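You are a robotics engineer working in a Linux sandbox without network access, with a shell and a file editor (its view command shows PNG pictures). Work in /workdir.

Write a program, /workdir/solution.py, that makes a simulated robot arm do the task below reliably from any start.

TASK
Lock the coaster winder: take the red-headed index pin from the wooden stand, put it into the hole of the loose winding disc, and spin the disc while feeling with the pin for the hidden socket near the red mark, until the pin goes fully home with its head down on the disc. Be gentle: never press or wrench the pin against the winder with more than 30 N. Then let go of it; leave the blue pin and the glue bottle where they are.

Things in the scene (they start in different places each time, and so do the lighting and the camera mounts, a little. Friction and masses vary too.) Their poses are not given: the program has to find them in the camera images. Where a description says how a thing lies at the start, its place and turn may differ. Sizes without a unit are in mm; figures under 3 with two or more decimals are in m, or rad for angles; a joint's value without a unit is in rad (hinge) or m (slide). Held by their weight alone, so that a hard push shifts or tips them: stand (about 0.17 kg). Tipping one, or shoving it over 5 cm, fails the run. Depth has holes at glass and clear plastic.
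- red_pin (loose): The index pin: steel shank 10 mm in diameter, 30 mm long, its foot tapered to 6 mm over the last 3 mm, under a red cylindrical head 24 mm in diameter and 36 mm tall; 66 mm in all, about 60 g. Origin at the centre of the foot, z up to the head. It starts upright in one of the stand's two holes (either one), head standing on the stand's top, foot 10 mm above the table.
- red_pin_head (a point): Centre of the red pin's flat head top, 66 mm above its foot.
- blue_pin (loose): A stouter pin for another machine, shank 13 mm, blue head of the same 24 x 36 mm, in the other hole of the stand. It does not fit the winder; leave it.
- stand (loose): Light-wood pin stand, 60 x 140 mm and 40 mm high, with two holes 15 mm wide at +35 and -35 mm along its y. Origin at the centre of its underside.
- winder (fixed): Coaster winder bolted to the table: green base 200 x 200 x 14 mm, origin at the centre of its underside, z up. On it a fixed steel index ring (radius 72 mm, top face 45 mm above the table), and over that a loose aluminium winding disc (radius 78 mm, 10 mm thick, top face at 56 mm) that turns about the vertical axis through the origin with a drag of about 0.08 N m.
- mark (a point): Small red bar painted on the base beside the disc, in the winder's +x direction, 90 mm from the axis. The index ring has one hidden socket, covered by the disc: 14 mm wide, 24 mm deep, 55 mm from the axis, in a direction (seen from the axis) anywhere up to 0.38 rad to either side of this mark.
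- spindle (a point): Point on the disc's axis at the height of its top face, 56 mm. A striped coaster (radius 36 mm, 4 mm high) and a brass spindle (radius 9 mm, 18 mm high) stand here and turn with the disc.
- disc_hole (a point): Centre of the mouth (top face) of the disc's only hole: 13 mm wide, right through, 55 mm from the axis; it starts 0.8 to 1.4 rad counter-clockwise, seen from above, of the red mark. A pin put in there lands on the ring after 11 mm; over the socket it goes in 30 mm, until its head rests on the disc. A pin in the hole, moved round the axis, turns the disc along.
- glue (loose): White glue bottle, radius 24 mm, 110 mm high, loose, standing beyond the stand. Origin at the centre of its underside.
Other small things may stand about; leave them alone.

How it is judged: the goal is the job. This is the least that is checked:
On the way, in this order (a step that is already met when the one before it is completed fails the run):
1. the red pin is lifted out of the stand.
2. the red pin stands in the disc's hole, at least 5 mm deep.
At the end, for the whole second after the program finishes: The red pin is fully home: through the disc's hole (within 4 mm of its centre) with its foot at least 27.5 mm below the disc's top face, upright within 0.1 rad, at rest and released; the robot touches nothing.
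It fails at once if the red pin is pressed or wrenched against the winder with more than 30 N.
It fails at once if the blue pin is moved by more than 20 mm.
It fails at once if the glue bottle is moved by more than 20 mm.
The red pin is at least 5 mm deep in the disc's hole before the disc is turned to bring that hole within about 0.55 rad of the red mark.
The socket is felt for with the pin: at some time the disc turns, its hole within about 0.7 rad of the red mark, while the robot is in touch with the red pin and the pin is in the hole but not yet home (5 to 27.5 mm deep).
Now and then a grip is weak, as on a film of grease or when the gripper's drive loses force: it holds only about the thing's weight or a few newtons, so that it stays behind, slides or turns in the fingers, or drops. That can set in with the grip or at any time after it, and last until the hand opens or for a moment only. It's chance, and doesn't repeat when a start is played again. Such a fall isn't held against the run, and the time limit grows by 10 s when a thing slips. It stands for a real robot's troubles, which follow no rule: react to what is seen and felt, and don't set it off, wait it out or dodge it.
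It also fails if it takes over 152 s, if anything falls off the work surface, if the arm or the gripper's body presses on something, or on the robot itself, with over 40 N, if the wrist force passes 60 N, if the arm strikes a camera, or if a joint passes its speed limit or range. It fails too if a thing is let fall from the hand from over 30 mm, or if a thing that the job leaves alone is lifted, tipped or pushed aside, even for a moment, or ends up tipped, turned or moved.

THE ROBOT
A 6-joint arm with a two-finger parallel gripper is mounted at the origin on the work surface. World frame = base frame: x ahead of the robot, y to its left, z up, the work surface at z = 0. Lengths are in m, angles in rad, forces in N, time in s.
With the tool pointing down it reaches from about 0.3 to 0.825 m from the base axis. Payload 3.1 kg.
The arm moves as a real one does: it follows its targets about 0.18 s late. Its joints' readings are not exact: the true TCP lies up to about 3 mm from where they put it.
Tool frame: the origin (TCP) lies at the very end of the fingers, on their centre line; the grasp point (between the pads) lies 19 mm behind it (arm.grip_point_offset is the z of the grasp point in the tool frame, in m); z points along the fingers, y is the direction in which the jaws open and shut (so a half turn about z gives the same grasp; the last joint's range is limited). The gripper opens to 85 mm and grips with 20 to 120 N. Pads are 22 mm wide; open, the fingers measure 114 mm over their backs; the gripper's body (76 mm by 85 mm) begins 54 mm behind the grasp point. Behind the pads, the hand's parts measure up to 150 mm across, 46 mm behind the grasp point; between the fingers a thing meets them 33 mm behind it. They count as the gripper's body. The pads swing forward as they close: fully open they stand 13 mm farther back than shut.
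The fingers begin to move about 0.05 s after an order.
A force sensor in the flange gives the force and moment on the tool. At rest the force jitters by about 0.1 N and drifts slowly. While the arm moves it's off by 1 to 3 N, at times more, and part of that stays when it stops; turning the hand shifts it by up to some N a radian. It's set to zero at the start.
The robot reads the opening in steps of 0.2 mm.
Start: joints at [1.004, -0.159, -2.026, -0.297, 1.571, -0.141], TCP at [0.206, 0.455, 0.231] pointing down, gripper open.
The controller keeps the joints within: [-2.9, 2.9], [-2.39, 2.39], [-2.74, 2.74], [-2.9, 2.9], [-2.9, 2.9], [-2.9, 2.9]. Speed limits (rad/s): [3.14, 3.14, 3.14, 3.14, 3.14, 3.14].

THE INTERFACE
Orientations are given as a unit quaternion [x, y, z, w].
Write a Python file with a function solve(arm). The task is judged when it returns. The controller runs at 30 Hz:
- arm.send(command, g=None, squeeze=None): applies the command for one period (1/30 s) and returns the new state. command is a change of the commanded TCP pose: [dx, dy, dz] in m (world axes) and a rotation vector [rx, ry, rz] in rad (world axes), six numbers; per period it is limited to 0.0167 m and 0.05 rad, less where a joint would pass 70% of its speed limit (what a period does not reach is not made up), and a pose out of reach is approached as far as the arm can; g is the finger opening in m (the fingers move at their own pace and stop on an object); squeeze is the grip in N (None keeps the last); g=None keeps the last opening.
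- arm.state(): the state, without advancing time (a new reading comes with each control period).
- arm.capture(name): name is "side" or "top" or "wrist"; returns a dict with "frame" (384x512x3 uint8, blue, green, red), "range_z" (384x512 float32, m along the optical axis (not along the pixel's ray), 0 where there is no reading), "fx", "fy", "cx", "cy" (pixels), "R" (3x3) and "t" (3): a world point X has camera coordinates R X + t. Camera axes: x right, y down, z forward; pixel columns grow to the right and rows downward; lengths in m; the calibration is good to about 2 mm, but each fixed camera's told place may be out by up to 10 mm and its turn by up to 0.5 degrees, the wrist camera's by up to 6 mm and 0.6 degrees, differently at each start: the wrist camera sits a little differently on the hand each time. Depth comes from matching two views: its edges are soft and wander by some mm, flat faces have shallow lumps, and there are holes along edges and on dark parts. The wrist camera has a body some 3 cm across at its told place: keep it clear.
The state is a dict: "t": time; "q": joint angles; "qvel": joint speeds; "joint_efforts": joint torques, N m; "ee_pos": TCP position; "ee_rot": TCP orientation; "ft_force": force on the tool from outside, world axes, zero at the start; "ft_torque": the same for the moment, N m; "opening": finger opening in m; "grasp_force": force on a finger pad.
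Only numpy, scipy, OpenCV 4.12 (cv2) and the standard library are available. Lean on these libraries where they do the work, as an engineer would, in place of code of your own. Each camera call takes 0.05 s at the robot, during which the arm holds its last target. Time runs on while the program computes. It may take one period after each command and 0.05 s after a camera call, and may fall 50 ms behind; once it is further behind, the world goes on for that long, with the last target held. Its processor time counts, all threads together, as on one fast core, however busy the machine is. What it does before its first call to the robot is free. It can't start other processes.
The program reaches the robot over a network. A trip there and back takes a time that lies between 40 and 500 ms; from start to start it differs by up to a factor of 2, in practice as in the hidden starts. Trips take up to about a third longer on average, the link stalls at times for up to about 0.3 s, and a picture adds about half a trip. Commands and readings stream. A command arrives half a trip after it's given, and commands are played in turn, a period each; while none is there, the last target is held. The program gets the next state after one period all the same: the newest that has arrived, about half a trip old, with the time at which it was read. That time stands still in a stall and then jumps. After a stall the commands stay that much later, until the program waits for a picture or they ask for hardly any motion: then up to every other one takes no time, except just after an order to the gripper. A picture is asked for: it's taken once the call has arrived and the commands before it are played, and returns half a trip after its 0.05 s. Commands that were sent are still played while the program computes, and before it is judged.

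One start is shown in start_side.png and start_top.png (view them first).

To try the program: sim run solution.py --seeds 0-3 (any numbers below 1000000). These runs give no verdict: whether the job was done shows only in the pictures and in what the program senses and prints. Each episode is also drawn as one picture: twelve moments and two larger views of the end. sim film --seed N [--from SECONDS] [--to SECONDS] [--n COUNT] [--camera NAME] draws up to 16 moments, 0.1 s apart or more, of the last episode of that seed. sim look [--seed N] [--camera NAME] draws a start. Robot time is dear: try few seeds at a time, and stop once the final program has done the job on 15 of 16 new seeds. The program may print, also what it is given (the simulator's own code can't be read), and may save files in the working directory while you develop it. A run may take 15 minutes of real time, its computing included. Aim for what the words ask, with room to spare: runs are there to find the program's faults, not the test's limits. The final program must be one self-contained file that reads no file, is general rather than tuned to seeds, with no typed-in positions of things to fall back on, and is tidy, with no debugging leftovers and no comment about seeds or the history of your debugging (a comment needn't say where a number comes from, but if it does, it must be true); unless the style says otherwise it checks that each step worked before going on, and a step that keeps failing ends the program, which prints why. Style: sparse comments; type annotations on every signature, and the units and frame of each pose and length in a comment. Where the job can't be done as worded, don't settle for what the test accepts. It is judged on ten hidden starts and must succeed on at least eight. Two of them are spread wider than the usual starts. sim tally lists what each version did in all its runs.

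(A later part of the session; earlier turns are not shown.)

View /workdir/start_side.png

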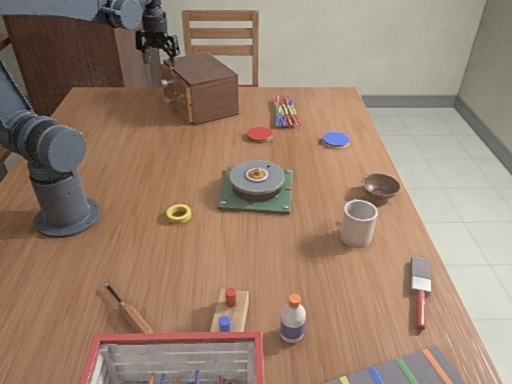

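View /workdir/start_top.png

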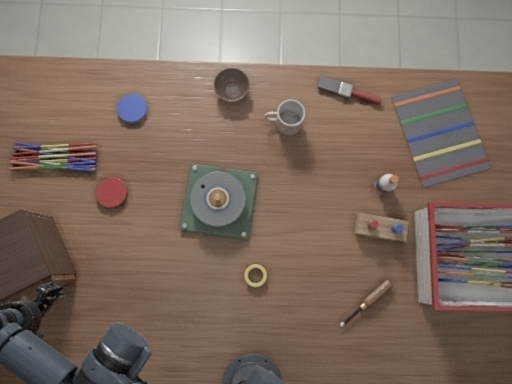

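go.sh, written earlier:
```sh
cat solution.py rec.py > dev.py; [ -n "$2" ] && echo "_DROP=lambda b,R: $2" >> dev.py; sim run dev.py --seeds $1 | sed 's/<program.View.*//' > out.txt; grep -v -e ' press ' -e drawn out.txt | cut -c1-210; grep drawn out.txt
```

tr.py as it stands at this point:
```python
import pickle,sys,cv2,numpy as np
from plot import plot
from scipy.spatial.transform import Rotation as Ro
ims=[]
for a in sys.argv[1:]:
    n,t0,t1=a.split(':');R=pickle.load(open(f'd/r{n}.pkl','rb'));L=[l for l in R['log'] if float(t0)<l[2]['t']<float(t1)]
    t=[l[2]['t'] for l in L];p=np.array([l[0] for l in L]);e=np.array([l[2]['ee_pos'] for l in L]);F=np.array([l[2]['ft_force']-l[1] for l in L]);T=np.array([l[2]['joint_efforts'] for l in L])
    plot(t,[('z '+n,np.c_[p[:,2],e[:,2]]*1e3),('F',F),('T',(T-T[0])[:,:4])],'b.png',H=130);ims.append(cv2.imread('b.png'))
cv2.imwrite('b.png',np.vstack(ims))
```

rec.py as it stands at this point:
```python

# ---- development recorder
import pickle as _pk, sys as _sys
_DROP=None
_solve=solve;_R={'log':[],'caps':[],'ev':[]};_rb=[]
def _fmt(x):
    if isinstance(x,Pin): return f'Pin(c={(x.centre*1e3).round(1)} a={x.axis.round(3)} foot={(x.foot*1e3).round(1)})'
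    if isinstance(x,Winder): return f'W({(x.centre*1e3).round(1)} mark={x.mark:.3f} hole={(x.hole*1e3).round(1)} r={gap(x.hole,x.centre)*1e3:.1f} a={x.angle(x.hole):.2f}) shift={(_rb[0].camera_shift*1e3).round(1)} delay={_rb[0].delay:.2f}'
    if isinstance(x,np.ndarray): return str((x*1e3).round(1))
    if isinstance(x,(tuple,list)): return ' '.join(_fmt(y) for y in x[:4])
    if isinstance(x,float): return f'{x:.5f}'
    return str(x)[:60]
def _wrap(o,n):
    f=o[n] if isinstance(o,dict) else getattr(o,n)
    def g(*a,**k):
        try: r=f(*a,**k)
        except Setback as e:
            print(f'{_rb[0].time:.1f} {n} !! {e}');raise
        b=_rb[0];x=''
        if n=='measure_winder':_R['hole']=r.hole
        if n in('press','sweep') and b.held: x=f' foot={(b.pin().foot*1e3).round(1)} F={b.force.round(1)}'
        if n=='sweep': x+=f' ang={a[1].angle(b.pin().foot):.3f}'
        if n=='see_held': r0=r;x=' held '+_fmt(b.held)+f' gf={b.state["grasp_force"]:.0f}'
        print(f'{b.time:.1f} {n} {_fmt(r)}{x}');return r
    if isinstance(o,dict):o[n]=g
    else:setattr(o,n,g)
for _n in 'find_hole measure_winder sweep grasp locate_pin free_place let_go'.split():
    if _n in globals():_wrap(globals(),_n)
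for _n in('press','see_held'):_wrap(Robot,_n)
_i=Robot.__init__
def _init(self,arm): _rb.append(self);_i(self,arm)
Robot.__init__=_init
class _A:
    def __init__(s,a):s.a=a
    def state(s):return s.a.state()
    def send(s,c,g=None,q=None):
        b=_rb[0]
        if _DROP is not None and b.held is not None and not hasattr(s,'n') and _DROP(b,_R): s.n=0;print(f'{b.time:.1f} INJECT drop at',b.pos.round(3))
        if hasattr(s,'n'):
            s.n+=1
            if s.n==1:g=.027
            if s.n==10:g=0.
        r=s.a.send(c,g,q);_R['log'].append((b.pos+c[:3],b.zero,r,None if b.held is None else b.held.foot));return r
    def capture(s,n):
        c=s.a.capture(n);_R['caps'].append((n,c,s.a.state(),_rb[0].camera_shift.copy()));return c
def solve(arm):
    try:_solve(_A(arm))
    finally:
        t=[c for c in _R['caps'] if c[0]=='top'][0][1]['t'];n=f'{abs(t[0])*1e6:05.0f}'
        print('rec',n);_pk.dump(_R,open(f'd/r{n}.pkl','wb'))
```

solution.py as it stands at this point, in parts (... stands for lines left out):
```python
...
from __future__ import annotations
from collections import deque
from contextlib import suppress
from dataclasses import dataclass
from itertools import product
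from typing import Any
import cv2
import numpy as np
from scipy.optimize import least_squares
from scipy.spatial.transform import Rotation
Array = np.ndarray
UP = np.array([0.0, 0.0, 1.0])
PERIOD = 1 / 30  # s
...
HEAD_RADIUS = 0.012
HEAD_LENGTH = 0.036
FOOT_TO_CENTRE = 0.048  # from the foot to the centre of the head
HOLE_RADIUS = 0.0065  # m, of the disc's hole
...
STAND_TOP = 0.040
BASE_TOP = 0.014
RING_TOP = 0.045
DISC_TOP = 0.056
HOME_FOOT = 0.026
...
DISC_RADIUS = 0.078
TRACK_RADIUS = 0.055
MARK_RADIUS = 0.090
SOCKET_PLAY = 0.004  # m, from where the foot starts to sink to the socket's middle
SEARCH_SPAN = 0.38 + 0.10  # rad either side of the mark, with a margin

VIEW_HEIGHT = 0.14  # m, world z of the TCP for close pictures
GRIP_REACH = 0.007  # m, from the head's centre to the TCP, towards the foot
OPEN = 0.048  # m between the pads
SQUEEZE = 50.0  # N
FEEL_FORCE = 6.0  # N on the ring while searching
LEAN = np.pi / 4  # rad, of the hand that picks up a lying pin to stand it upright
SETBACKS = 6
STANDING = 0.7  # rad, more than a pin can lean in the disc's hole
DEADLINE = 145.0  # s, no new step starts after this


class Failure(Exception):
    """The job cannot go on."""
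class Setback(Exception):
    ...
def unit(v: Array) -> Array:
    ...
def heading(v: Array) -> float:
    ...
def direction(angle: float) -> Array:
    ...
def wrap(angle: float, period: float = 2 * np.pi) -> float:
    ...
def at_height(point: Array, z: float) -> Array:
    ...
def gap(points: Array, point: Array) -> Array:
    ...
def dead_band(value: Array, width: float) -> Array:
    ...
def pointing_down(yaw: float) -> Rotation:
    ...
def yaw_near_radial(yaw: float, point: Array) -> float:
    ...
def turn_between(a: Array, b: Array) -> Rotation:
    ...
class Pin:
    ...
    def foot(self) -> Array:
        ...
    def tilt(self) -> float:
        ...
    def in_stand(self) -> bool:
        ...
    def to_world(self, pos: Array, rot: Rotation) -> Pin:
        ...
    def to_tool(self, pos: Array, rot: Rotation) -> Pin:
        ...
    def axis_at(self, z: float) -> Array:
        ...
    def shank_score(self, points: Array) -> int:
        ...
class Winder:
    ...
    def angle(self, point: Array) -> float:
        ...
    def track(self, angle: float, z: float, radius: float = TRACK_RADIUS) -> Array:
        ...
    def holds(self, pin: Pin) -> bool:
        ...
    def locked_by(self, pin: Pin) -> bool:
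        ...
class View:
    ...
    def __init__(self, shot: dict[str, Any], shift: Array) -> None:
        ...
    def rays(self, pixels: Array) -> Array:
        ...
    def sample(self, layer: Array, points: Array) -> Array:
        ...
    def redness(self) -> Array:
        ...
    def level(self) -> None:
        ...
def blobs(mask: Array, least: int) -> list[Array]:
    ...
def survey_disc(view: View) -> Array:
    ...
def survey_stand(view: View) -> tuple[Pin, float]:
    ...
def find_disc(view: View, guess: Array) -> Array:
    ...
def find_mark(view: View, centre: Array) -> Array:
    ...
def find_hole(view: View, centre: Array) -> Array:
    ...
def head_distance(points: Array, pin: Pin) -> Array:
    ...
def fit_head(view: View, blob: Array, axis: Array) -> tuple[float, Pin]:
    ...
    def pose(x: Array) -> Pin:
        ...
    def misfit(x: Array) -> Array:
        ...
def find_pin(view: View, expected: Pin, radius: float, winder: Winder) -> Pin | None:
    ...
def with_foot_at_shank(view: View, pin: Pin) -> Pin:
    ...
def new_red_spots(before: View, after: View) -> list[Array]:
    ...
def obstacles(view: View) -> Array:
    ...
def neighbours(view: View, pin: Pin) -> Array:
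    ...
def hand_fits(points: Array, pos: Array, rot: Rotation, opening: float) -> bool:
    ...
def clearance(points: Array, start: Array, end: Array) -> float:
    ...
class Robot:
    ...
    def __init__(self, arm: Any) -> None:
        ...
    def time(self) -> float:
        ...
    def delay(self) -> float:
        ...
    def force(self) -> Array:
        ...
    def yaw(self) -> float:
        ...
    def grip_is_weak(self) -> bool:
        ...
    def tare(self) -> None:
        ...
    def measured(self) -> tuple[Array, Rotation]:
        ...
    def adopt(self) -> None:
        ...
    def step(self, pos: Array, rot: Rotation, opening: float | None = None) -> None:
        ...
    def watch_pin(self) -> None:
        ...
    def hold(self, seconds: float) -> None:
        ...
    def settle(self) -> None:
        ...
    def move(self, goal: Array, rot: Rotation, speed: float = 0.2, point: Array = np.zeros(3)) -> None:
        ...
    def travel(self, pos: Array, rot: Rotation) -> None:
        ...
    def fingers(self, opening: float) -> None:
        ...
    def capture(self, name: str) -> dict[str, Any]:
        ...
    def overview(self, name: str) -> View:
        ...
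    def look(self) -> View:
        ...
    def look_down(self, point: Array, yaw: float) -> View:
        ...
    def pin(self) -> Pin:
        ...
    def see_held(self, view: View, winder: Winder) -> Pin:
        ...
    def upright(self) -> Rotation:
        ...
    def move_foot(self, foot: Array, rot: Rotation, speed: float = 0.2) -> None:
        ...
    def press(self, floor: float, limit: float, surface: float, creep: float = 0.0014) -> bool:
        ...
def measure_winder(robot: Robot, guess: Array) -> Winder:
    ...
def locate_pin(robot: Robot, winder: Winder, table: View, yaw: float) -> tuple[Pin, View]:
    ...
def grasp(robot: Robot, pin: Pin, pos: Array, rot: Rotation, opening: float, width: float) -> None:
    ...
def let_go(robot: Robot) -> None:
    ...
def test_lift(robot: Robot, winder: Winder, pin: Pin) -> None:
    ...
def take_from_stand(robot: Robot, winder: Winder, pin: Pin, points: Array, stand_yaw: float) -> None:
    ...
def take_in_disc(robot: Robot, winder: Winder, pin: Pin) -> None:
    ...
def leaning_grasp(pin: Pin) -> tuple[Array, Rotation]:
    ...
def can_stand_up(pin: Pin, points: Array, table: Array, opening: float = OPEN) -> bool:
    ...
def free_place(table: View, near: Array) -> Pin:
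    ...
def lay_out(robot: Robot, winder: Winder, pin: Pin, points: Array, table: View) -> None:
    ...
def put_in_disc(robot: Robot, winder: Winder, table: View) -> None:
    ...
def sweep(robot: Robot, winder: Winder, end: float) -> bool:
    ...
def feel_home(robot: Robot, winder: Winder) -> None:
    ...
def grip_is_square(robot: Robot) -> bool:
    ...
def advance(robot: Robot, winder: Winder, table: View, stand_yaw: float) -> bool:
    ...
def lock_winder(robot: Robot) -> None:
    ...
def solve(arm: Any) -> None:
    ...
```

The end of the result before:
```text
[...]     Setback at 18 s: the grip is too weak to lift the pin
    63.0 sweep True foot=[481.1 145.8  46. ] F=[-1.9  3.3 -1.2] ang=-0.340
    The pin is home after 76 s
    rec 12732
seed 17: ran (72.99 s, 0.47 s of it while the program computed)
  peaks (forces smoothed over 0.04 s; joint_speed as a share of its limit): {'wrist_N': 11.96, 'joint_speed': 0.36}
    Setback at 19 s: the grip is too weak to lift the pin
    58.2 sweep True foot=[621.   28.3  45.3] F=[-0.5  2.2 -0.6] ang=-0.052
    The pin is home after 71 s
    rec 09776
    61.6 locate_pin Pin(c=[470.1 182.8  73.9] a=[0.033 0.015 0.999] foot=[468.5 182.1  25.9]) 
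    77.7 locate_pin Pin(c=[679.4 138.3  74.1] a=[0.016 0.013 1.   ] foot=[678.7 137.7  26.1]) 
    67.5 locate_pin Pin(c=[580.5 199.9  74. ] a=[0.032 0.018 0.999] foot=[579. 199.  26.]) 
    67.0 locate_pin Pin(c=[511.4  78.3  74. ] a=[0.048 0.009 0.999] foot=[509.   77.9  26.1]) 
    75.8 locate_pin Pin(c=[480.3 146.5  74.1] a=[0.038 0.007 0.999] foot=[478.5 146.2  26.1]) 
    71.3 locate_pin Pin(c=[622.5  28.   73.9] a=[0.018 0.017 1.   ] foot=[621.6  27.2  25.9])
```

```bash
cd /workdir; sed -n '/seed 13: /,/ 4[0-9]\.. see/p' out.txt | cut -c1-200; python3 - <<'E'
import pickle
for n in('07786','12732','09776'):
    R=pickle.load(open(f'd/r{n}.pkl','rb'));o=[];last=None
    for l in R['log']:
        s=l[2];k=(round(s['grasp_force']/4)*4,round(s['opening']*200)*5)
        if 14<s['t']<42 and k!=last:o.append((round(s['t'],1),round(s['grasp_force']),round(s['opening']*1e3)))
        last=k
    print(n,o)
E
python3 tr.py 04086:33:66 12732:42:74
```

View /workdir/b.png

```text
seed 13: ran (79.36 s, 0.72 s of it while the program computed)
  peaks (forces smoothed over 0.04 s; joint_speed as a share of its limit): {'wrist_N': 8.34, 'joint_speed': 0.35}
  printed:
    8.8 find_hole [672.5 160.5  57.5]
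    8.8 measure_winder W([625.  137.6  56.1] mark=-0.350 hole=[673.4 163.9  56.2] r=55.0 a=0.85) shift=[-0.8 -3.4  1.3] delay=0.62
    13.1 locate_pin Pin(c=[ 588.4 -377.1   58.1] a=[0.03  0.026 0.999] foot=[ 587.  -378.4   10.1]) 
    16.7 grasp None
    18.9 let_go None
    Setback at 19 s: the grip is too weak to lift the pin
    21.2 locate_pin Pin(c=[ 588.6 -377.4   58.1] a=[0.005 0.022 1.   ] foot=[ 588.4 -378.4   10.1]) 
    24.8 grasp None
    26.9 let_go None
    Setback at 27 s: the grip is too weak to lift the pin
    29.3 locate_pin Pin(c=[ 588.9 -377.8   58. ] a=[0.013 0.015 1.   ] foot=[ 588.2 -378.5   10. ]) 
    32.9 grasp None
    35.1 let_go None
    Setback at 35 s: the grip is too weak to lift the pin
    37.4 locate_pin Pin(c=[ 588.8 -377.8   58.2] a=[0.047 0.011 0.999] foot=[ 586.6 -378.4   10.2]) 
    40.9 grasp None
    42.8 see_held Pin(c=[ 589.1 -378.    75.8] a=[0.016 0.011 1.   ] foot=[ 588.3 -378.5   27.8]) held Pin(c=[ 0.4  0.1 -6.7] a=[ 0.019 -0.005 -1.   ] foot=[-0.5  0.3 41.3]) gf=50
07786 [(15.8, 0, 44), (15.8, 0, 40), (15.9, 0, 35), (15.9, 0, 30), (15.9, 0, 25), (16.0, 50, 22), (16.2, 25, 23), (16.2, 10, 24), (18.0, 0, 33), (18.0, 0, 38), (19.4, 0, 46), (19.5, 0, 48), (24.0, 0, 46), (24.0, 0, 41), (24.0, 0, 36), (24.1, 0, 31), (24.1, 0, 26), (24.1, 51, 22), (24.4, 40, 23), (24.4, 12, 24), (24.4, 4, 24), (26.0, 0, 27), (26.0, 0, 32), (26.0, 0, 37), (26.1, 0, 40), (27.6, 0, 46), (27.6, 0, 48), (32.0, 0, 43), (32.1, 0, 38), (32.1, 0, 34), (32.1, 0, 28), (32.2, 0, 25), (32.2, 50, 22), (32.5, 21, 23), (32.5, 16, 23), (34.1, 0, 26), (34.1, 0, 31), (34.1, 0, 36), (34.2, 0, 39), (35.7, 0, 46), (35.7, 0, 48), (40.1, 0, 44), (40.2, 0, 40), (40.3, 50, 22)]
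12732 [(15.2, 0, 46), (15.3, 0, 41), (15.3, 0, 35), (15.3, 0, 30), (15.4, 0, 25), (15.4, 50, 22), (15.4, 51, 22), (15.6, 25, 23), (15.7, 12, 24), (15.7, 4, 24), (15.8, 2, 24), (17.4, 0, 31), (17.5, 0, 40), (18.9, 0, 45), (18.9, 0, 48), (23.5, 0, 43), (23.5, 0, 42), (23.6, 0, 37), (23.6, 0, 32), (23.6, 0, 27), (23.7, 41, 23), (23.7, 50, 22), (23.8, 50, 22)]
09776 [(15.9, 0, 47), (16.0, 0, 42), (16.0, 0, 37), (16.0, 0, 32), (16.1, 0, 27), (16.1, 41, 23), (16.1, 50, 22), (16.2, 50, 22), (16.4, 25, 23), (16.4, 8, 24), (16.4, 4, 24), (18.0, 0, 24), (18.1, 0, 28), (18.1, 0, 33), (18.1, 0, 38), (19.6, 0, 46), (19.6, 0, 48), (24.3, 0, 43), (24.3, 0, 38), (24.3, 0, 34), (24.4, 0, 28), (24.5, 51, 22), (25.2, 25, 23), (25.2, 8, 24), (25.3, 5, 24), (25.7, 51, 22)]
```

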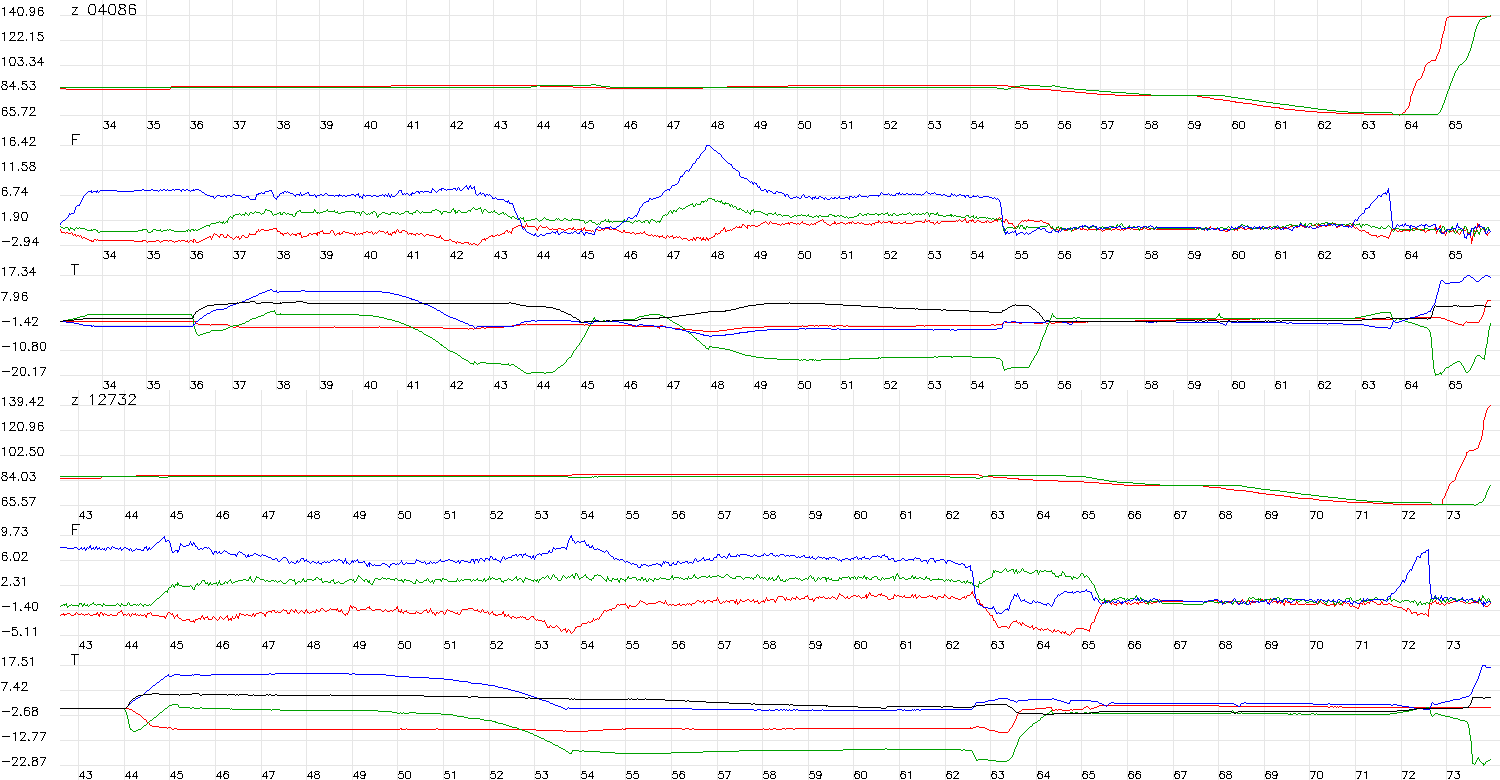

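```bash
cd /workdir; sed -i 's/^SETBACKS = 6/SETBACKS = 8/' solution.py; sed -n '1,75p;385,900p' solution.py; awk 'length>120' solution.py
```

```bash
cd /workdir; python3 - <<'E'
r=open('rec.py').read()
r=r.replace("            if s.n==1:g=.027\n            if s.n==10:g=0.\n        r=s.a.send(c,g,q);","""            if _SLIDE:
                if s.n==1:g=.0246;s.fake=True
                elif g is not None:s.fake=False
            else:
                if s.n==1:g=.027
                if s.n==10:g=0.
        r=s.a.send(c,g,q)
        if getattr(s,'fake',0):r=dict(r,grasp_force=50.)
        """).replace("_DROP=None","_DROP=None;_SLIDE=False")
open('rec.py','w').write(r)
E
bash go.sh 18 "b.time>41; _SLIDE=True"; bash go.sh 19-20 "b.state['ee_pos'][2]>.13 and b.state['ee_pos'][1]>-.12"
```

```text
"""Lock the coaster winder with the red index pin.

Lengths are in m, angles in rad, forces in N and times in s. Poses are in the
world (base) frame unless a comment says otherwise.
"""
from __future__ import annotations

from collections import deque
from contextlib import suppress
from dataclasses import dataclass
from itertools import product
from typing import Any

import cv2
import numpy as np
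from scipy.optimize import least_squares
from scipy.spatial.transform import Rotation

Array = np.ndarray
UP = np.array([0.0, 0.0, 1.0])
PERIOD = 1 / 30  # s

# Pin, m
HEAD_RADIUS = 0.012
HEAD_LENGTH = 0.036
FOOT_TO_CENTRE = 0.048  # from the foot to the centre of the head
HOLE_RADIUS = 0.0065  # m, of the disc's hole
# Heights above the table, m
STAND_TOP = 0.040
BASE_TOP = 0.014
RING_TOP = 0.045
DISC_TOP = 0.056
HOME_FOOT = 0.026
# Distances from the winder's axis, m
DISC_RADIUS = 0.078
TRACK_RADIUS = 0.055
MARK_RADIUS = 0.090
SOCKET_PLAY = 0.004  # m, from where the foot starts to sink to the socket's middle
SEARCH_SPAN = 0.38 + 0.10  # rad either side of the mark, with a margin

VIEW_HEIGHT = 0.14  # m, world z of the TCP for close pictures
GRIP_REACH = 0.007  # m, from the head's centre to the TCP, towards the foot
OPEN = 0.048  # m between the pads
SQUEEZE = 50.0  # N
FEEL_FORCE = 6.0  # N on the ring while searching
LEAN = np.pi / 4  # rad, of the hand that picks up a lying pin to stand it upright
SETBACKS = 8
STANDING = 0.7  # rad, more than a pin can lean in the disc's hole
DEADLINE = 145.0  # s, no new step starts after this


class Failure(Exception):
    """The job cannot go on."""


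class Setback(Exception):
    """A step did not work, but can be tried again."""


def unit(v: Array) -> Array:
    return v / np.linalg.norm(v)


def heading(v: Array) -> float:
    return float(np.arctan2(v[1], v[0]))


def direction(angle: float) -> Array:
    return np.array([np.cos(angle), np.sin(angle), 0.0])


def wrap(angle: float, period: float = 2 * np.pi) -> float:
    return (angle + period / 2) % period - period / 2


    return points[points[:, 2] > 0.008]


def neighbours(view: View, pin: Pin) -> Array:
    """World points (m) of the things around the pin in a wrist view, without the fingers."""
    fingers = cv2.dilate((view.points[..., 2] > VIEW_HEIGHT).astype(np.uint8), np.ones((15, 15), np.uint8))
    points = view.points[::2, ::2][(fingers[::2, ::2] == 0) & (view.points[::2, ::2, 2] > 0.004)]
    along = np.clip((points - pin.foot) @ pin.axis, 0, FOOT_TO_CENTRE)
    under_shank = gap(points - along[:, None] * pin.axis, pin.foot) < 0.008
    return points[~under_shank & (head_distance(points, pin) > 0.004)]


def hand_fits(points: Array, pos: Array, rot: Rotation, opening: float) -> bool:
    """Whether the hand can come along its fingers to a TCP pose past these points (world, m)."""
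    x, y, z = rot.inv().apply(points[gap(points, pos) < 0.3] - pos).T  # tool frame, m
    beyond = np.abs(y) - opening / 2
    pads = (z < 0.001) & (np.abs(x) < 0.013) & (beyond < 0.017)
    links = (z < -0.033) & (np.abs(x) < 0.022) & (beyond < 0.036)
    body = (z < -0.068) & (np.abs(x) < 0.043) & (np.abs(y) < 0.048)
    camera = (z < -0.120) & (np.abs(x - 0.06) < 0.05) & (np.abs(y) < 0.04)
    return bool((pads | links | body | camera).sum() < 6)


def clearance(points: Array, start: Array, end: Array) -> float:
    """World z (m) of the tallest point near the straight way between two world points."""
    way = (end - start)[:2]
    share = np.clip((points[:, :2] - start[:2]) @ way / max(way @ way, 1e-6), 0, 1)
    near = np.linalg.norm(points[:, :2] - start[:2] - share[:, None] * way, axis=1) < 0.06
    return float(points[near, 2].max(initial=0.0))


# ---------------------------------------------------------------- moving


class Robot:
    """Absolute poses and calibrated pictures on top of the delayed arm."""

    def __init__(self, arm: Any) -> None:
        self.arm = arm
        self.state = arm.state()
        self.held: Pin | None = None  # tool frame, m
        self.last_seen = Pin(np.zeros(3), UP)  # where to look for the pin, world, m
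        self.camera_shift = np.zeros(3)  # correction of the wrist camera's place, tool frame, m
        self.forces = deque([self.state["ft_force"]], maxlen=8)
        self.zero = np.zeros(3)
        self.delays: deque[float] = deque(maxlen=5)
        self.adopt()
        self.start = self.pos  # world, m; from here the arm hides nothing from the top camera
        self.hold(0.5)

    @property
    def time(self) -> float:
        return self.state["t"]

    @property
    def delay(self) -> float:
        """From a command to its reading, s; a camera call takes about as long."""
        return float(np.clip(np.median(self.delays), 0.4, 1.2))

    @property
    def force(self) -> Array:
        """On the tool since the last tare, world axes, N."""
        return np.mean(list(self.forces)[-3:], axis=0) - self.zero

    @property
    def yaw(self) -> float:
        return heading(self.rot.apply([1, 0, 0]))

    @property
    def grip_is_weak(self) -> bool:
        return self.state["grasp_force"] < 0.6 * SQUEEZE

    def tare(self) -> None:
        self.zero = np.mean(self.forces, axis=0)

    def measured(self) -> tuple[Array, Rotation]:
        return np.array(self.state["ee_pos"]), Rotation.from_quat(self.state["ee_rot"])

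    def adopt(self) -> None:
        """Take the resting arm's pose as the commanded one, which cancels its offset."""
        self.pos, self.rot = self.measured()  # commanded TCP pose, world, m

    def step(self, pos: Array, rot: Rotation, opening: float | None = None) -> None:
        command = np.r_[pos - self.pos, (rot * self.rot.inv()).as_rotvec()]
        self.state = self.arm.send(command, opening, SQUEEZE)
        self.pos, self.rot = pos, rot
        self.forces.append(self.state["ft_force"])
        self.watch_pin()

    def watch_pin(self) -> None:
        if self.held is not None:
            self.last_seen = self.pin()
            if self.state["opening"] < 0.016:
                self.held = None
                raise Setback("the pin has left the fingers")

    def hold(self, seconds: float) -> None:
        for _ in range(round(seconds / PERIOD)):
            self.step(self.pos, self.rot)

    def settle(self) -> None:
        """Wait until the readings show the arm at rest at its last target."""
        earliest = self.time + self.delay + 0.1
        anchor = self.state
        while self.time < earliest + 1.5:
            self.hold(PERIOD)
            if np.linalg.norm(self.state["ee_pos"] - anchor["ee_pos"]) > 0.0002:
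                anchor = self.state
            elif self.time > max(earliest, anchor["t"] + 0.2):
                return

    def move(self, goal: Array, rot: Rotation, speed: float = 0.2, point: Array = np.zeros(3)) -> None:
        """Bring a point of the tool (tool frame, m) straight to a goal (world, m) at a mean speed in m/s."""
        start, start_rot = self.pos + self.rot.apply(point), self.rot
        turn = (rot * start_rot.inv()).as_rotvec()
        distance = np.linalg.norm(goal - start)
        seconds = max(distance / speed, np.linalg.norm(turn) / 0.72, 2 * np.sqrt(distance), 0.3)
        for phase in np.linspace(0, np.pi, int(seconds / PERIOD) + 2)[1:]:
            share = (1 - np.cos(phase)) / 2
            turned = Rotation.from_rotvec(share * turn) * start_rot
            self.step(start + share * (goal - start) - turned.apply(point), turned)

    def travel(self, pos: Array, rot: Rotation) -> None:
        """Move to a TCP pose (world, m), turning the way that keeps the last joint within its range."""
        yaw = heading(rot.apply([1, 0, 0]))
        if abs(wrap(yaw - heading(pos)) - wrap(self.yaw - heading(self.pos))) > 2.3:
            self.move((self.pos + pos) / 2, pointing_down(heading(self.pos + pos)))
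        self.move(pos, rot)

    def fingers(self, opening: float) -> None:
        self.held = None
        self.step(self.pos, self.rot, opening)

    def capture(self, name: str) -> dict[str, Any]:
        before = self.time
        shot = self.arm.capture(name)
        self.state = self.arm.state()
        self.delays.append(self.time - before)
        return shot

    def overview(self, name: str) -> View:
        view = View(self.capture(name), np.zeros(3))
        view.level()
        return view

    def look(self) -> View:
        """A wrist picture once the arm has come to rest."""
        self.hold(0.8)
        shot = self.capture("wrist")
        self.watch_pin()
        return View(shot, self.measured()[1].apply(self.camera_shift))

    def look_down(self, point: Array, yaw: float) -> View:
        """A wrist picture from above a world point (m)."""
        if self.pos[2] < VIEW_HEIGHT - 0.005:
            self.move(at_height(self.pos, VIEW_HEIGHT), self.rot, 0.1)
        self.travel(at_height(point, VIEW_HEIGHT), pointing_down(yaw))
        view = self.look()
        self.adopt()
        return view

    def pin(self) -> Pin:
        """The held pin by the joint readings (world, m)."""
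        return self.held.to_world(*self.measured())

    def see_held(self, view: View, winder: Winder) -> Pin:
        """Measure where the pin sits in the fingers; returns it in the world frame."""
        pin = find_pin(view, self.pin(), 0.025, winder)
        if pin is None:
            raise Setback("the pin does not show between the fingers")
        if pin.axis @ self.pin().axis < 0:
            pin = Pin(pin.centre, -pin.axis)
        self.held = pin.to_tool(*self.measured())
        return pin

    def upright(self) -> Rotation:
        """The tool orientation nearest the present one that stands the held pin upright."""
        return turn_between(self.rot.apply(self.held.axis), UP) * self.rot

    def move_foot(self, foot: Array, rot: Rotation, speed: float = 0.2) -> None:
        self.move(foot, rot, speed, self.held.foot)

    def press(self, floor: float, limit: float, surface: float, creep: float = 0.0014) -> bool:
        """Lower the pin's foot to world z = floor (m); True if limit (N) is met first.

        It slows to creep (m/s) before the world z (m) of a surface it may meet, and yields
        sideways. The command leads the reading by 4 mm at most, which bounds the force.
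        """
        deadline = self.time + 15
        while self.time < deadline:
            force, foot = self.force, self.pin().foot
            if force[2] > limit:
                return True
            if foot[2] < floor:
                return False
            lead = self.state["ee_pos"][2] - self.pos[2]
            speed = np.clip((foot[2] - surface - 0.001) / (1.5 * self.delay), creep, 0.005)
            velocity = np.r_[
                np.clip(0.0002 * dead_band(force[:2], 2.0), -0.0015, 0.0015),
                -np.clip((0.004 - lead) * 6, 0, speed),
            ]
            self.step(self.pos + velocity * PERIOD, self.rot)
        raise Setback("the pin neither goes down nor meets anything")


# ---------------------------------------------------------------- the job


def measure_winder(robot: Robot, guess: Array) -> Winder:
    """See the winder with the hand turned two ways, which also locates the camera on the hand."""
    robot.move(at_height(guess, max(robot.pos[2], VIEW_HEIGHT)), pointing_down(heading(guess) + 0.9), 0.25)
    centres, turns, marks = [], [], []
    for yaw in (0.9, -0.7):
        view = robot.look_down(guess, heading(guess) + yaw)
        centres.append(find_disc(view, guess))
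        turns.append(robot.rot.as_matrix())
        marks.append(find_mark(view, centres[-1]) - centres[-1])
    mark = max(marks, key=len)
    if len(mark) == 0:
        raise Setback("the red mark is not in view")
    hole = find_hole(view, centres[1])
    sideways = np.linalg.solve((turns[0] - turns[1])[:2, :2], (centres[1] - centres[0])[:2])
    shift = np.r_[sideways, np.mean(centres, axis=0)[2] - DISC_TOP]  # tool frame, m
    robot.camera_shift += shift
    return Winder(centres[1] + turns[1] @ shift, heading(mark.mean(axis=0)), hole + turns[1] @ shift)


def locate_pin(robot: Robot, winder: Winder, table: View, yaw: float) -> tuple[Pin, View]:
    """Find the free pin at rest (world, m), first where it was last known, then anywhere."""
    robot.fingers(OPEN)
    expected = robot.last_seen
    view = robot.look_down(expected.centre, yaw)
    pin = find_pin(view, expected, 0.03, winder) or find_pin(view, expected, 0.3, winder)
    if pin is None:
        robot.move(at_height(robot.pos, robot.start[2]), robot.rot)
        robot.move(robot.start, pointing_down(heading(robot.start)), 0.25)
        robot.hold(0.5)
        for spot in new_red_spots(table, robot.overview("top"))[:3]:
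            if 0.3 < np.linalg.norm(spot[:2]) < 0.8 and pin is None:
                robot.move(at_height(spot, robot.start[2]), pointing_down(heading(spot)), 0.25)
                view = robot.look_down(spot, heading(spot))
                pin = find_pin(view, Pin(spot, UP), 0.08, winder)
    for _ in range(5):  # a fallen pin may still roll
        if pin is None:
            break
        robot.last_seen = pin = with_foot_at_shank(view, pin)
        if gap(pin.centre, expected.centre) < (0.03 if pin.tilt < STANDING else 0.003):
            return pin, view
        view = robot.look_down(pin.centre, robot.yaw)
        again = find_pin(view, pin, 0.1, winder)
        if again is not None and gap(again.centre, pin.centre) < 0.002:
            return with_foot_at_shank(view, again), view
        pin = again
    raise Setback("the red pin is not to be found at rest within reach")


def grasp(robot: Robot, pin: Pin, pos: Array, rot: Rotation, opening: float, width: float) -> None:
    """Come along the fingers to a TCP pose (world, m) and close on a part of the pin this wide (m)."""
    robot.fingers(opening)
    approach = pos - rot.apply([0, 0, 0.045])
    if (rot * robot.rot.inv()).magnitude() > 0.1 or gap(approach, robot.pos) > 0.03:
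        robot.travel(at_height(approach, max(approach[2], robot.pos[2])), rot)
        robot.settle()
        robot.adopt()
    robot.move(approach, rot, 0.1)
    robot.move(pos, rot, 0.04)
    robot.hold(0.5)
    robot.tare()
    robot.fingers(0.0)
    robot.hold(0.5)
    robot.settle()
    if abs(robot.state["opening"] - width) > 0.005:
        let_go(robot)
        raise Setback("the fingers did not close on the pin")
    robot.held = pin.to_tool(*robot.measured())


def let_go(robot: Robot) -> None:
    robot.fingers(robot.state["opening"] + 0.016)
    robot.hold(0.8)
    robot.move(robot.pos - robot.rot.apply([0, 0, 0.04]), robot.rot, 0.06)


def test_lift(robot: Robot, winder: Winder, pin: Pin) -> None:
    """Raise the pin a little from this world pose (m); put it back unless it follows firmly."""
    rise = 0.0
    if not robot.grip_is_weak:
        robot.move(robot.pos + 0.018 * UP, robot.rot, 0.04)
        rise = robot.see_held(robot.look(), winder).centre[2] - pin.centre[2]
    if rise < 0.015 or robot.grip_is_weak:
        robot.move(robot.pos - max(rise - 0.002, 0) * UP, robot.rot, 0.04)
        robot.hold(0.3)
        let_go(robot)
        raise Setback("the grip is too weak to lift the pin")


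def take_from_stand(robot: Robot, winder: Winder, pin: Pin, points: Array, stand_yaw: float) -> None:
    """Lift the pin, with the jaws along the stand unless these points (world, m) are in the way."""
    pin = Pin(pin.centre, UP)
    pos = pin.centre - GRIP_REACH * UP
    rots = [pointing_down(yaw_near_radial(stand_yaw + turn, pos)) for turn in (0, np.pi / 2)]
    rot = next((rot for rot in rots if hand_fits(points, pos, rot, OPEN)), rots[0])
    grasp(robot, pin, pos, rot, OPEN, 2 * HEAD_RADIUS)
    test_lift(robot, winder, pin)


def take_in_disc(robot: Robot, winder: Winder, pin: Pin) -> None:
    """Grip the pin that stands or leans in the disc's hole, along its axis, and straighten it."""
    hole = pin.axis_at(DISC_TOP - 0.005)
    if pin.tilt < 0.08:
        pin, yaw = Pin(pin.centre, UP), heading(hole)
    else:  # with the jaws across the lean, closing them does not wedge the pin further
        yaw = yaw_near_radial(heading(pin.axis), hole)
    rot = turn_between(UP, pin.axis) * pointing_down(yaw)
    grasp(robot, pin, pin.centre - GRIP_REACH * pin.axis, rot, OPEN, 2 * HEAD_RADIUS)
    seen = robot.see_held(robot.look(), winder)
    robot.move_foot(at_height(seen.axis_at(hole[2]), seen.foot[2] + 0.001), robot.upright(), 0.02)
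    robot.see_held(robot.look(), winder)


def leaning_grasp(pin: Pin) -> tuple[Array, Rotation]:
    """TCP pose (world, m) on a lying pin with the hand leaning over the head's end."""
    rot = pointing_down(heading(-pin.axis)) * Rotation.from_euler("y", LEAN)
    return pin.centre - 0.008 * pin.axis, rot


def can_stand_up(pin: Pin, points: Array, table: Array, opening: float = OPEN) -> bool:
    """Whether the pin lies flat, across the arm's reach, with room for the leaning hand and the wrist.

    points are the things near the pin and table those on the whole table (world, m).
    """
    outward = pin.axis @ direction(heading(pin.centre))
    tall = table[table[:, 2] > 0.125]
    wrist_is_free = gap(tall, pin.centre + 0.16 * pin.axis).min(initial=np.inf) > 0.13
    flat = abs(pin.axis[2]) < 0.12
    return flat and abs(outward) < 0.25 and wrist_is_free and hand_fits(points, *leaning_grasp(pin), opening)


def free_place(table: View, near: Array) -> Pin:
    """A lying pose (world, m) on the bare table, close to a point, from which to stand the pin up."""
    points = obstacles(table)
    bare = table.points[::8, ::8].reshape(-1, 3)
    bare = bare[(np.abs(bare[:, 2]) < 0.004) & (np.abs(gap(bare, np.zeros(3)) - 0.54) < 0.12)]
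    for spot in bare[np.argsort(gap(bare, near))]:
        if gap(points, spot).min() < 0.075:
            continue
        for side in (-np.pi / 2, np.pi / 2):
            pin = Pin(at_height(spot, HEAD_RADIUS), direction(heading(spot) + side))
            if can_stand_up(pin, points, points, OPEN + 0.04):
                return pin
    raise Failure("there is no room to lay the pin down")


def lay_out(robot: Robot, winder: Winder, pin: Pin, points: Array, table: View) -> None:
    """Move a fallen pin (world, m) past these points to a place where it can be stood up."""
    along = direction(heading(pin.axis))
    across = np.cross(UP, along)
    length = FOOT_TO_CENTRE + HEAD_LENGTH / 2
    middle = pin.foot + length / 2 * pin.axis
    grasps = [(pin.centre + shift * across, along, opening, 2 * HEAD_RADIUS)
              for opening, shift in ((OPEN, 0), (0.036, 0), (0.036, 0.003), (0.036, -0.003), (0.03, 0))]
    grasps += [(middle + shift * across, across, 0.082, length) for shift in (0, 0.005, -0.005)]
    for point, tool_x, opening, width in grasps:
        pos = point - 0.006 * UP
        rot = pointing_down(yaw_near_radial(heading(tool_x), pos))
        if hand_fits(points, pos, rot, opening):
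            break
    else:
        raise Setback("the fingers have no room around the fallen pin")
    place = free_place(table, pin.centre)
    grasp(robot, pin, pos, rot, opening, width)
    test_lift(robot, winder, pin)
    height = max(0.05, clearance(obstacles(table), pin.centre, place.centre) + 0.025)
    robot.move(at_height(robot.pos, max(height, robot.pos[2] + 0.005)), rot, 0.1)

    axis = rot.apply(robot.held.axis)
    flat = turn_between(axis, direction(heading(axis))) * rot
    swing = wrap(heading(place.axis) - heading(axis))
    yaw = heading(pos) + wrap(heading(tool_x) - heading(pos), np.pi) - heading(place.centre)
    swing = wrap(yaw + swing) - yaw  # the way round that keeps the last joint within its range
    for share in (0.5, 1.0):
        rot = Rotation.from_euler("z", share * swing) * flat
        robot.move(at_height(place.centre - rot.apply(robot.held.centre), robot.pos[2]), rot, 0.15)
    robot.move(place.centre + 0.012 * UP - rot.apply(robot.held.centre), rot, 0.08)
    robot.settle()
    robot.tare()
    robot.press(-0.005, 2.5, HEAD_RADIUS)
    let_go(robot)


def put_in_disc(robot: Robot, winder: Winder, table: View) -> None:
    """Carry the held pin to the disc's hole and lower its foot into it."""
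    rot = robot.upright()
    hand = -rot.apply(UP)
    leaning = hand[2] < 0.9
    if leaning:  # lean across the arm's reach, so that the wrist stays high
        rot = Rotation.from_euler("z", wrap(heading(winder.hole) + np.pi / 2 - heading(hand), np.pi)) * rot
    foot = robot.held.to_world(robot.pos, robot.rot).foot
    hover = DISC_TOP + 0.045
    height = max(hover, clearance(obstacles(table), foot, winder.hole) + 0.015) + 0.02 * leaning
    robot.move_foot(at_height(foot, height), robot.rot, 0.12)
    robot.move_foot(at_height(winder.hole, height), rot)
    if height > hover:
        robot.move_foot(at_height(winder.hole, hover), rot)
    view = robot.look()
    robot.adopt()
    robot.see_held(view, winder)
    if leaning:  # the hole's floor does not show from aside, but the rim does
        hole = winder.hole
        with suppress(Setback):
            hole = hole + find_disc(view, winder.centre) - winder.centre
    else:
        hole = winder.hole = find_hole(view, winder.centre)
    robot.move_foot(hole + 0.009 * UP, robot.upright(), 0.05)
    view = robot.look()
    robot.adopt()
    foot = robot.see_held(view, winder).foot
    robot.tare()
    robot.move_foot(at_height(hole, foot[2] - 0.002), robot.upright(), 0.02)
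    if robot.press(hole[2] - 0.003, 5.0, hole[2], 0.0025) and not winder.holds(robot.pin()):
        raise Setback("the pin missed the disc's hole")
    ring = hole[2] - DISC_TOP + RING_TOP
    robot.press(ring - 0.001, 2.0, ring)
    if not winder.holds(robot.see_held(robot.look(), winder)):
        raise Setback("the pin is not in the disc's hole")


def sweep(robot: Robot, winder: Winder, end: float) -> bool:
    """Turn the disc to this angle from the mark (rad), feeling; True where the pin sinks."""
    foot = robot.pin().foot
    ring = foot[2]  # world z, m
    heights = deque([ring] * 90, maxlen=90)
    supported = winder.angle(foot)  # the last angle at which the ring bore the pin
    sense = np.sign(end - supported)
    slow = 0.003 / robot.delay  # m/s: a late stop still ends over the socket
    reach = robot.rot.apply(robot.held.foot)  # from the TCP to the foot, world axes, m

    # The commanded foot: angle (rad), radius and world z (m). It starts just above the
    # ring, since the joints' friction presses the pin on once the arm moves.
    angle = winder.angle(robot.pos + reach)
    radius = gap(robot.pos + reach, winder.centre)
    z = ring + 0.0005
    deadline = robot.time + 40
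    while robot.time < deadline:
        before = robot.time
        robot.step(winder.track(angle, z, radius) - reach, robot.rot)
        foot, force = robot.pin().foot, robot.force
        reached = winder.angle(foot)
        if robot.grip_is_weak:
            raise Setback("the grip is too weak to feel with")
        if np.linalg.norm(force) > 22:
            raise Setback("the pin drags too hard")
        sunk = np.median(heights) - foot[2]
        if force[2] > 3.0:
            heights.append(min(foot[2], ring + 0.0005))
            if sunk < 0.0003:
                supported = reached
        middle = supported + sense * SOCKET_PLAY / TRACK_RADIUS
        if sunk > 0.0008 or foot[2] < ring - 0.002:
            robot.move_foot(winder.track(middle, min(z, ring)), robot.rot)
            return True
        if sense * (reached - end) > 0:
            return False

        outward = force @ direction(winder.mark + reached)
        radius += PERIOD * (0.4 * (TRACK_RADIUS - gap(foot, winder.centre)) + 0.0002 * dead_band(outward, 2.0))
        z += PERIOD * 0.00016 * (force[2] - FEEL_FORCE)
        searching = min(abs(angle), abs(reached)) < SEARCH_SPAN
        if searching and force[2] < 2.0:  # unloaded: feel again where the support was lost
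            speed = -0.01 if sense * (angle - middle) > 0 else 0.0
        elif force[2] > 15 or robot.time == before:
            speed = 0.0
        else:
            speed = slow if searching else 0.007
        angle += sense * speed * PERIOD / TRACK_RADIUS
    raise Setback("the disc does not turn")


def feel_home(robot: Robot, winder: Winder) -> None:
    """With the held pin in the disc's hole, find the socket and push the pin home."""
    if robot.press(RING_TOP - 0.004, 2.0, RING_TOP):
        robot.settle()
        if not any(sweep(robot, winder, end) for end in (-SEARCH_SPAN, SEARCH_SPAN)):
            raise Setback("no socket was felt")
    robot.press(RING_TOP - 0.004, 8.0, RING_TOP, 0.0025)
    if robot.see_held(robot.look(), winder).foot[2] > RING_TOP - 0.0035:
        raise Setback("the pin does not sink")
    robot.press(HOME_FOOT + 0.005, 10.0, HOME_FOOT)
    robot.press(HOME_FOOT - 0.002, 2.5 + max(robot.force[2], 0), HOME_FOOT)


def grip_is_square(robot: Robot) -> bool:
    """Whether the held pin sits firmly, in line with the fingers and at the right depth."""
    offset = robot.held.centre - [0, 0, -GRIP_REACH]  # tool frame, m
    return bool(robot.held.axis[2] < -0.985 and np.abs(offset).max() < 0.005 and not robot.grip_is_weak)


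def advance(robot: Robot, winder: Winder, table: View, stand_yaw: float) -> bool:
    """Take the job on from wherever the pin is; True once it is seen home."""
    if robot.held is None:
        yaw = yaw_near_radial(stand_yaw, robot.last_seen.centre) if robot.last_seen.in_stand else robot.yaw
        pin, view = locate_pin(robot, winder, table, yaw)
        if winder.locked_by(pin):
            return True
        around = neighbours(view, pin)
        if winder.holds(pin):
            take_in_disc(robot, winder, pin)
        elif pin.in_stand:
            take_from_stand(robot, winder, pin, around, stand_yaw)
        elif abs(pin.axis[2]) > 0.85:
            raise Setback("the fallen pin stands on end where it cannot be taken")
        elif can_stand_up(pin, around, obstacles(table)):
            # The fall may have turned the disc, and the leaning hand will not see into its hole.
            winder.hole = find_hole(robot.look_down(winder.hole, robot.yaw), winder.centre)
            grasp(robot, pin, *leaning_grasp(pin), OPEN, 2 * HEAD_RADIUS)
            test_lift(robot, winder, pin)
```

```text
seed 18: ran (92.77 s, 0.53 s of it while the program computed)
  peaks (forces smoothed over 0.04 s; joint_speed as a share of its limit): {'wrist_N': 14.25, 'joint_speed': 0.51}
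  printed:
    9.2 find_hole [589.7 289.3  59.4]
    9.2 measure_winder W([556.4 247.9  56. ] mark=-0.530 hole=[592.8 289.1  56.1] r=55.0 a=1.38) shift=[ 3.  -0.6  3.3] delay
    13.2 locate_pin Pin(c=[ 543.7 -188.    58.3] a=[ 0.015 -0.008  1.   ] foot=[ 543.  -187.6   10.3]) 
    17.2 grasp None
    19.4 see_held Pin(c=[ 544.  -188.7   75.8] a=[ 0.004 -0.003  1.   ] foot=[ 543.8 -188.5   27.8]) held Pin(c=[ 0.5  0.5 -6
    24.1 see_held Pin(c=[592.9 289.  148.9] a=[0.01  0.007 1.   ] foot=[592.4 288.6 100.9]) held Pin(c=[ 0.6  0.6 -6.5] a=[ 0
    24.1 find_hole [592.5 289.4  56.3]
    26.6 see_held Pin(c=[592.4 289.6 113.3] a=[0.011 0.01  1.   ] foot=[591.9 289.1  65.3]) held Pin(c=[ 0.7  0.6 -6.5] a=[ 0
    36.0 see_held Pin(c=[593.2 289.3  92.9] a=[-0.009 -0.029  1.   ] foot=[593.7 290.7  44.9]) held Pin(c=[ 0.6  0.4 -6.5] a=
    41.0 INJECT drop at [0.607 0.268 0.087]
    42.1 sweep True foot=[607.6 266.8  44.5] F=[ 0.1  1.9 -0.8] ang=0.883
    46.2 see_held Pin(c=[626.3 261.1  88.6] a=[ 0.458 -0.131  0.879] foot=[604.4 267.4  46.4]) held Pin(c=[19.9  0.1 -8. ] a=
    Setback at 46 s: the pin does not sink
    47.9 see_held Pin(c=[626.3 261.   88.5] a=[ 0.462 -0.129  0.877] foot=[604.2 267.2  46.3]) held Pin(c=[19.9  0.2 -7.9] a=
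    49.4 let_go None
    51.8 locate_pin Pin(c=[626.5 261.   88.4] a=[ 0.447 -0.12   0.886] foot=[605.  266.8  45.9]) 
    57.8 grasp None
    59.7 see_held Pin(c=[626.2 261.   88.2] a=[ 0.479 -0.147  0.866] foot=[603.2 268.1  46.7]) held Pin(c=[-0.   0.4 -6.5] a=
    62.1 see_held Pin(c=[604.8 269.7  95.6] a=[-0.002  0.002  1.   ] foot=[604.9 269.6  47.6]) held Pin(c=[-0.7 -0.5 -6.3] a=
    77.4 sweep True foot=[606.4 224.8  47.1] F=[ 0.7  1.5 -2.2] ang=0.097
    81.9 see_held Pin(c=[606.1 223.1  87.2] a=[-0.001  0.004  1.   ] foot=[606.1 222.9  39.2]) held Pin(c=[-0.1  0.4 -6.5] a=
    88.4 let_go None
    91.0 locate_pin Pin(c=[606.6 223.5  74.1] a=[0.016 0.011 1.   ] foot=[605.8 223.   26.1]) 
    The pin is home after 91 s
    rec 00863
1 run
seed 18 drawn, picture: /workdir/pics/film_37_18.png
seed 19: ran (146.03 s, 1.52 s of it while the program computed)
  peaks (forces smoothed over 0.04 s; joint_speed as a share of its limit): {'wrist_N': 16.7, 'joint_speed': 0.37}
  printed:
    8.7 find_hole [621.5 204.1  55.3]
    8.7 measure_winder W([570.6 178.1  56. ] mark=-0.554 hole=[620.5 201.1  56.2] r=55.0 a=0.98) shift=[ 0.2  3.1 -0.8] delay
    12.6 locate_pin Pin(c=[ 588.9 -286.5   58. ] a=[ 0.024 -0.001  1.   ] foot=[ 587.7 -286.4   10. ]) 
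    16.2 grasp None
    18.1 see_held Pin(c=[ 588.9 -286.7   75.5] a=[0.01  0.012 1.   ] foot=[ 588.4 -287.2   27.5]) held Pin(c=[-0.   0.2 -6.5]
    20.3 INJECT drop at [0.614 0.094 0.142]
    Setback at 21 s: the pin has left the fingers
    34.0 locate_pin Pin(c=[731.6 -84.4  11.5] a=[-0.89  -0.457 -0.007] foot=[774.3 -62.4  11.8]) 
    34.0 free_place Pin(c=[650.2 -86.5  12. ] a=[-0.132 -0.991  0.   ] foot=[656.6 -38.9  12. ])
    39.5 grasp None
    41.4 see_held Pin(c=[731.  -84.2  28. ] a=[-0.888 -0.46   0.001] foot=[773.7 -62.1  27.9]) held Pin(c=[ 0.1 -0.4 -4.9] a=
    52.2 let_go None
    55.1 locate_pin Pin(c=[650.1 -86.1  11.6] a=[-0.131 -0.991  0.008] foot=[656.4 -38.5  11.3]) 
    58.1 find_hole [620.1 202.1  56.1]
    65.5 grasp None
    67.7 let_go None
    Setback at 68 s: the grip is too weak to lift the pin
    71.3 locate_pin Pin(c=[650.1 -86.   11.6] a=[-0.152 -0.988 -0.003] foot=[657.4 -38.6  11.8]) 
    74.3 find_hole [620.1 202.1  56.1]
    81.5 grasp None
    83.3 see_held Pin(c=[649.4 -84.2  27.5] a=[-0.131 -0.991 -0.012] foot=[655.7 -36.6  28.1]) held Pin(c=[-5.6 -0.  -3.7] a=
    88.3 see_held Pin(c=[620.1 202.2 148.9] a=[-0.012 -0.005  1.   ] foot=[620.7 202.4 100.9]) held Pin(c=[-5.4  0.  -3.7] a=
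    90.5 see_held Pin(c=[621.4 201.8 113.4] a=[0.01  0.015 1.   ] foot=[621.  201.1  65.4]) held Pin(c=[-5.4  0.  -3.6] a=[-0
    99.2 see_held Pin(c=[621.6 201.9  92.5] a=[ 0.002 -0.025  1.   ] foot=[621.5 203.1  44.5]) held Pin(c=[-5.4 -0.1 -3.6] a=
    100.8 let_go None
    103.9 locate_pin Pin(c=[621.6 200.6  93. ] a=[-0.014  0.029  0.999] foot=[622.2 199.2  45. ]) 
    110.2 grasp None
    111.7 see_held Pin(c=[621.  200.5  93. ] a=[0.019 0.011 1.   ] foot=[620.1 200.   45. ]) held Pin(c=[-1.1  0.3 -6. ] a=[ 
    113.5 see_held Pin(c=[620.4 199.8  97.1] a=[ 0.001 -0.011  1.   ] foot=[620.4 200.4  49.1]) held Pin(c=[-1.2  0.2 -8.3] a
    115.0 let_go None
    117.2 locate_pin Pin(c=[620.2 200.4  93.1] a=[0.006 0.005 1.   ] foot=[620.  200.2  45.1]) 
    120.6 grasp None
    122.0 see_held Pin(c=[620.2 200.1  92.9] a=[ 0.004 -0.008  1.   ] foot=[620.  200.5  44.9]) held Pin(c=[-0.2  0.1 -6.6] a
    123.8 see_held Pin(c=[619.9 200.5  93. ] a=[ 0.003 -0.001  1.   ] foot=[619.7 200.6  45. ]) held Pin(c=[-0.2  0.1 -6.7] a
    133.0 sweep True foot=[619.  158.8  43.8] F=[ 3.9  0.2 -1.8] ang=0.173
    136.4 see_held Pin(c=[622.6 158.8  87.7] a=[-0.005  0.011  1.   ] foot=[622.8 158.3  39.7]) held Pin(c=[-0.2  0.2 -6.8] a
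    142.2 let_go None
    144.3 locate_pin Pin(c=[622.8 158.6  74. ] a=[0.023 0.027 0.999] foot=[621.7 157.3  26.1]) 
    The pin is home after 144 s
    rec 11324
seed 20: ran (141.97 s, 1.23 s of it while the program computed)
  peaks (forces smoothed over 0.04 s; joint_speed as a share of its limit): {'wrist_N': 15.81, 'joint_speed': 0.4}
  printed:
    8.9 find_hole [595.9 244.3  57.1]
    8.9 measure_winder W([564.2 199.2  56. ] mark=-0.083 hole=[595.9 244.2  56. ] r=55.0 a=1.04) shift=[0.1 0.1 1. ] delay=0.
    12.4 locate_pin Pin(c=[ 516.2 -162.    58.2] a=[ 0.014 -0.008  1.   ] foot=[ 515.5 -161.6   10.3]) 
    16.0 grasp None
    18.1 see_held Pin(c=[ 517.  -162.6   76. ] a=[ 0.022 -0.001  1.   ] foot=[ 515.9 -162.5   28. ]) held Pin(c=[ 0.7  0.6 -6
    19.9 INJECT drop at [0.563 0.077 0.142]
    Setback at 21 s: the pin has left the fingers
    25.4 locate_pin !! the red pin is not to be found at rest within reach
    Setback at 25 s: the red pin is not to be found at rest within reach
    38.8 locate_pin Pin(c=[ 387.  -314.6   11.7] a=[-0.982  0.19  -0.003] foot=[ 434.2 -323.7   11.8]) 
    38.8 free_place Pin(c=[ 450.5 -272.3   12. ] a=[0.517 0.856 0.   ] foot=[ 425.7 -313.3   12. ])
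    44.7 grasp None
    46.6 see_held Pin(c=[ 388.5 -315.8   29.1] a=[-0.983  0.184  0.011] foot=[ 435.7 -324.6   28.6]) held Pin(c=[ 2.3  0.2 -5
    57.4 let_go None
    60.3 locate_pin Pin(c=[ 450.2 -272.6   11.7] a=[0.527 0.85  0.023] foot=[ 425.  -313.4   10.6]) 
    64.6 find_hole [595.2 244.7  55.9]
    72.4 grasp None
    74.4 see_held Pin(c=[ 449.4 -272.4   30.5] a=[ 0.517  0.856 -0.003] foot=[ 424.6 -313.5   30.6]) held Pin(c=[-4.8  0.6 -6
    80.1 see_held Pin(c=[595.1 244.4 149. ] a=[ 0.017 -0.003  1.   ] foot=[594.3 244.6 101. ]) held Pin(c=[-4.8  0.6 -6.5] a=
    82.5 see_held Pin(c=[595.2 244.7 112.5] a=[0.019 0.008 1.   ] foot=[594.3 244.3  64.5]) held Pin(c=[-4.4  0.6 -6.3] a=[-0
    89.1 see_held Pin(c=[595.3 244.2  96.2] a=[-0.027  0.004  1.   ] foot=[596.6 244.   48.2]) held Pin(c=[-4.7  0.6 -6.4] a=
    90.7 let_go None
    93.8 locate_pin Pin(c=[596.1 244.7  93.3] a=[-0.001 -0.026  1.   ] foot=[596.2 246.   45.3]) 
    100.5 grasp None
    102.2 see_held Pin(c=[597.6 244.9  93.2] a=[0.013 0.01  1.   ] foot=[597.  244.4  45.2]) held Pin(c=[ 0.1  0.8 -5.2] a=[ 
    104.0 see_held Pin(c=[598.  245.   93.1] a=[0.018 0.006 1.   ] foot=[597.2 244.7  45.1]) held Pin(c=[ 0.   0.9 -5.3] a=[ 
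    125.3 sweep True foot=[613.5 179.   45.6] F=[ 1.3  0.7 -1.2] ang=-0.306
    130.5 see_held Pin(c=[616.4 177.9  87.3] a=[ 0.006 -0.01   1.   ] foot=[616.1 178.4  39.3]) held Pin(c=[ 0.1  0.9 -5.2] a
    138.0 let_go None
    140.3 locate_pin Pin(c=[616.  178.3  74.1] a=[0.033 0.011 0.999] foot=[614.4 177.8  26.2]) 
    The pin is home after 140 s
    rec 29588
2 run
seed 19 drawn, picture: /workdir/pics/film_39_19.png
seed 20 drawn, picture: /workdir/pics/film_39_20.png
```

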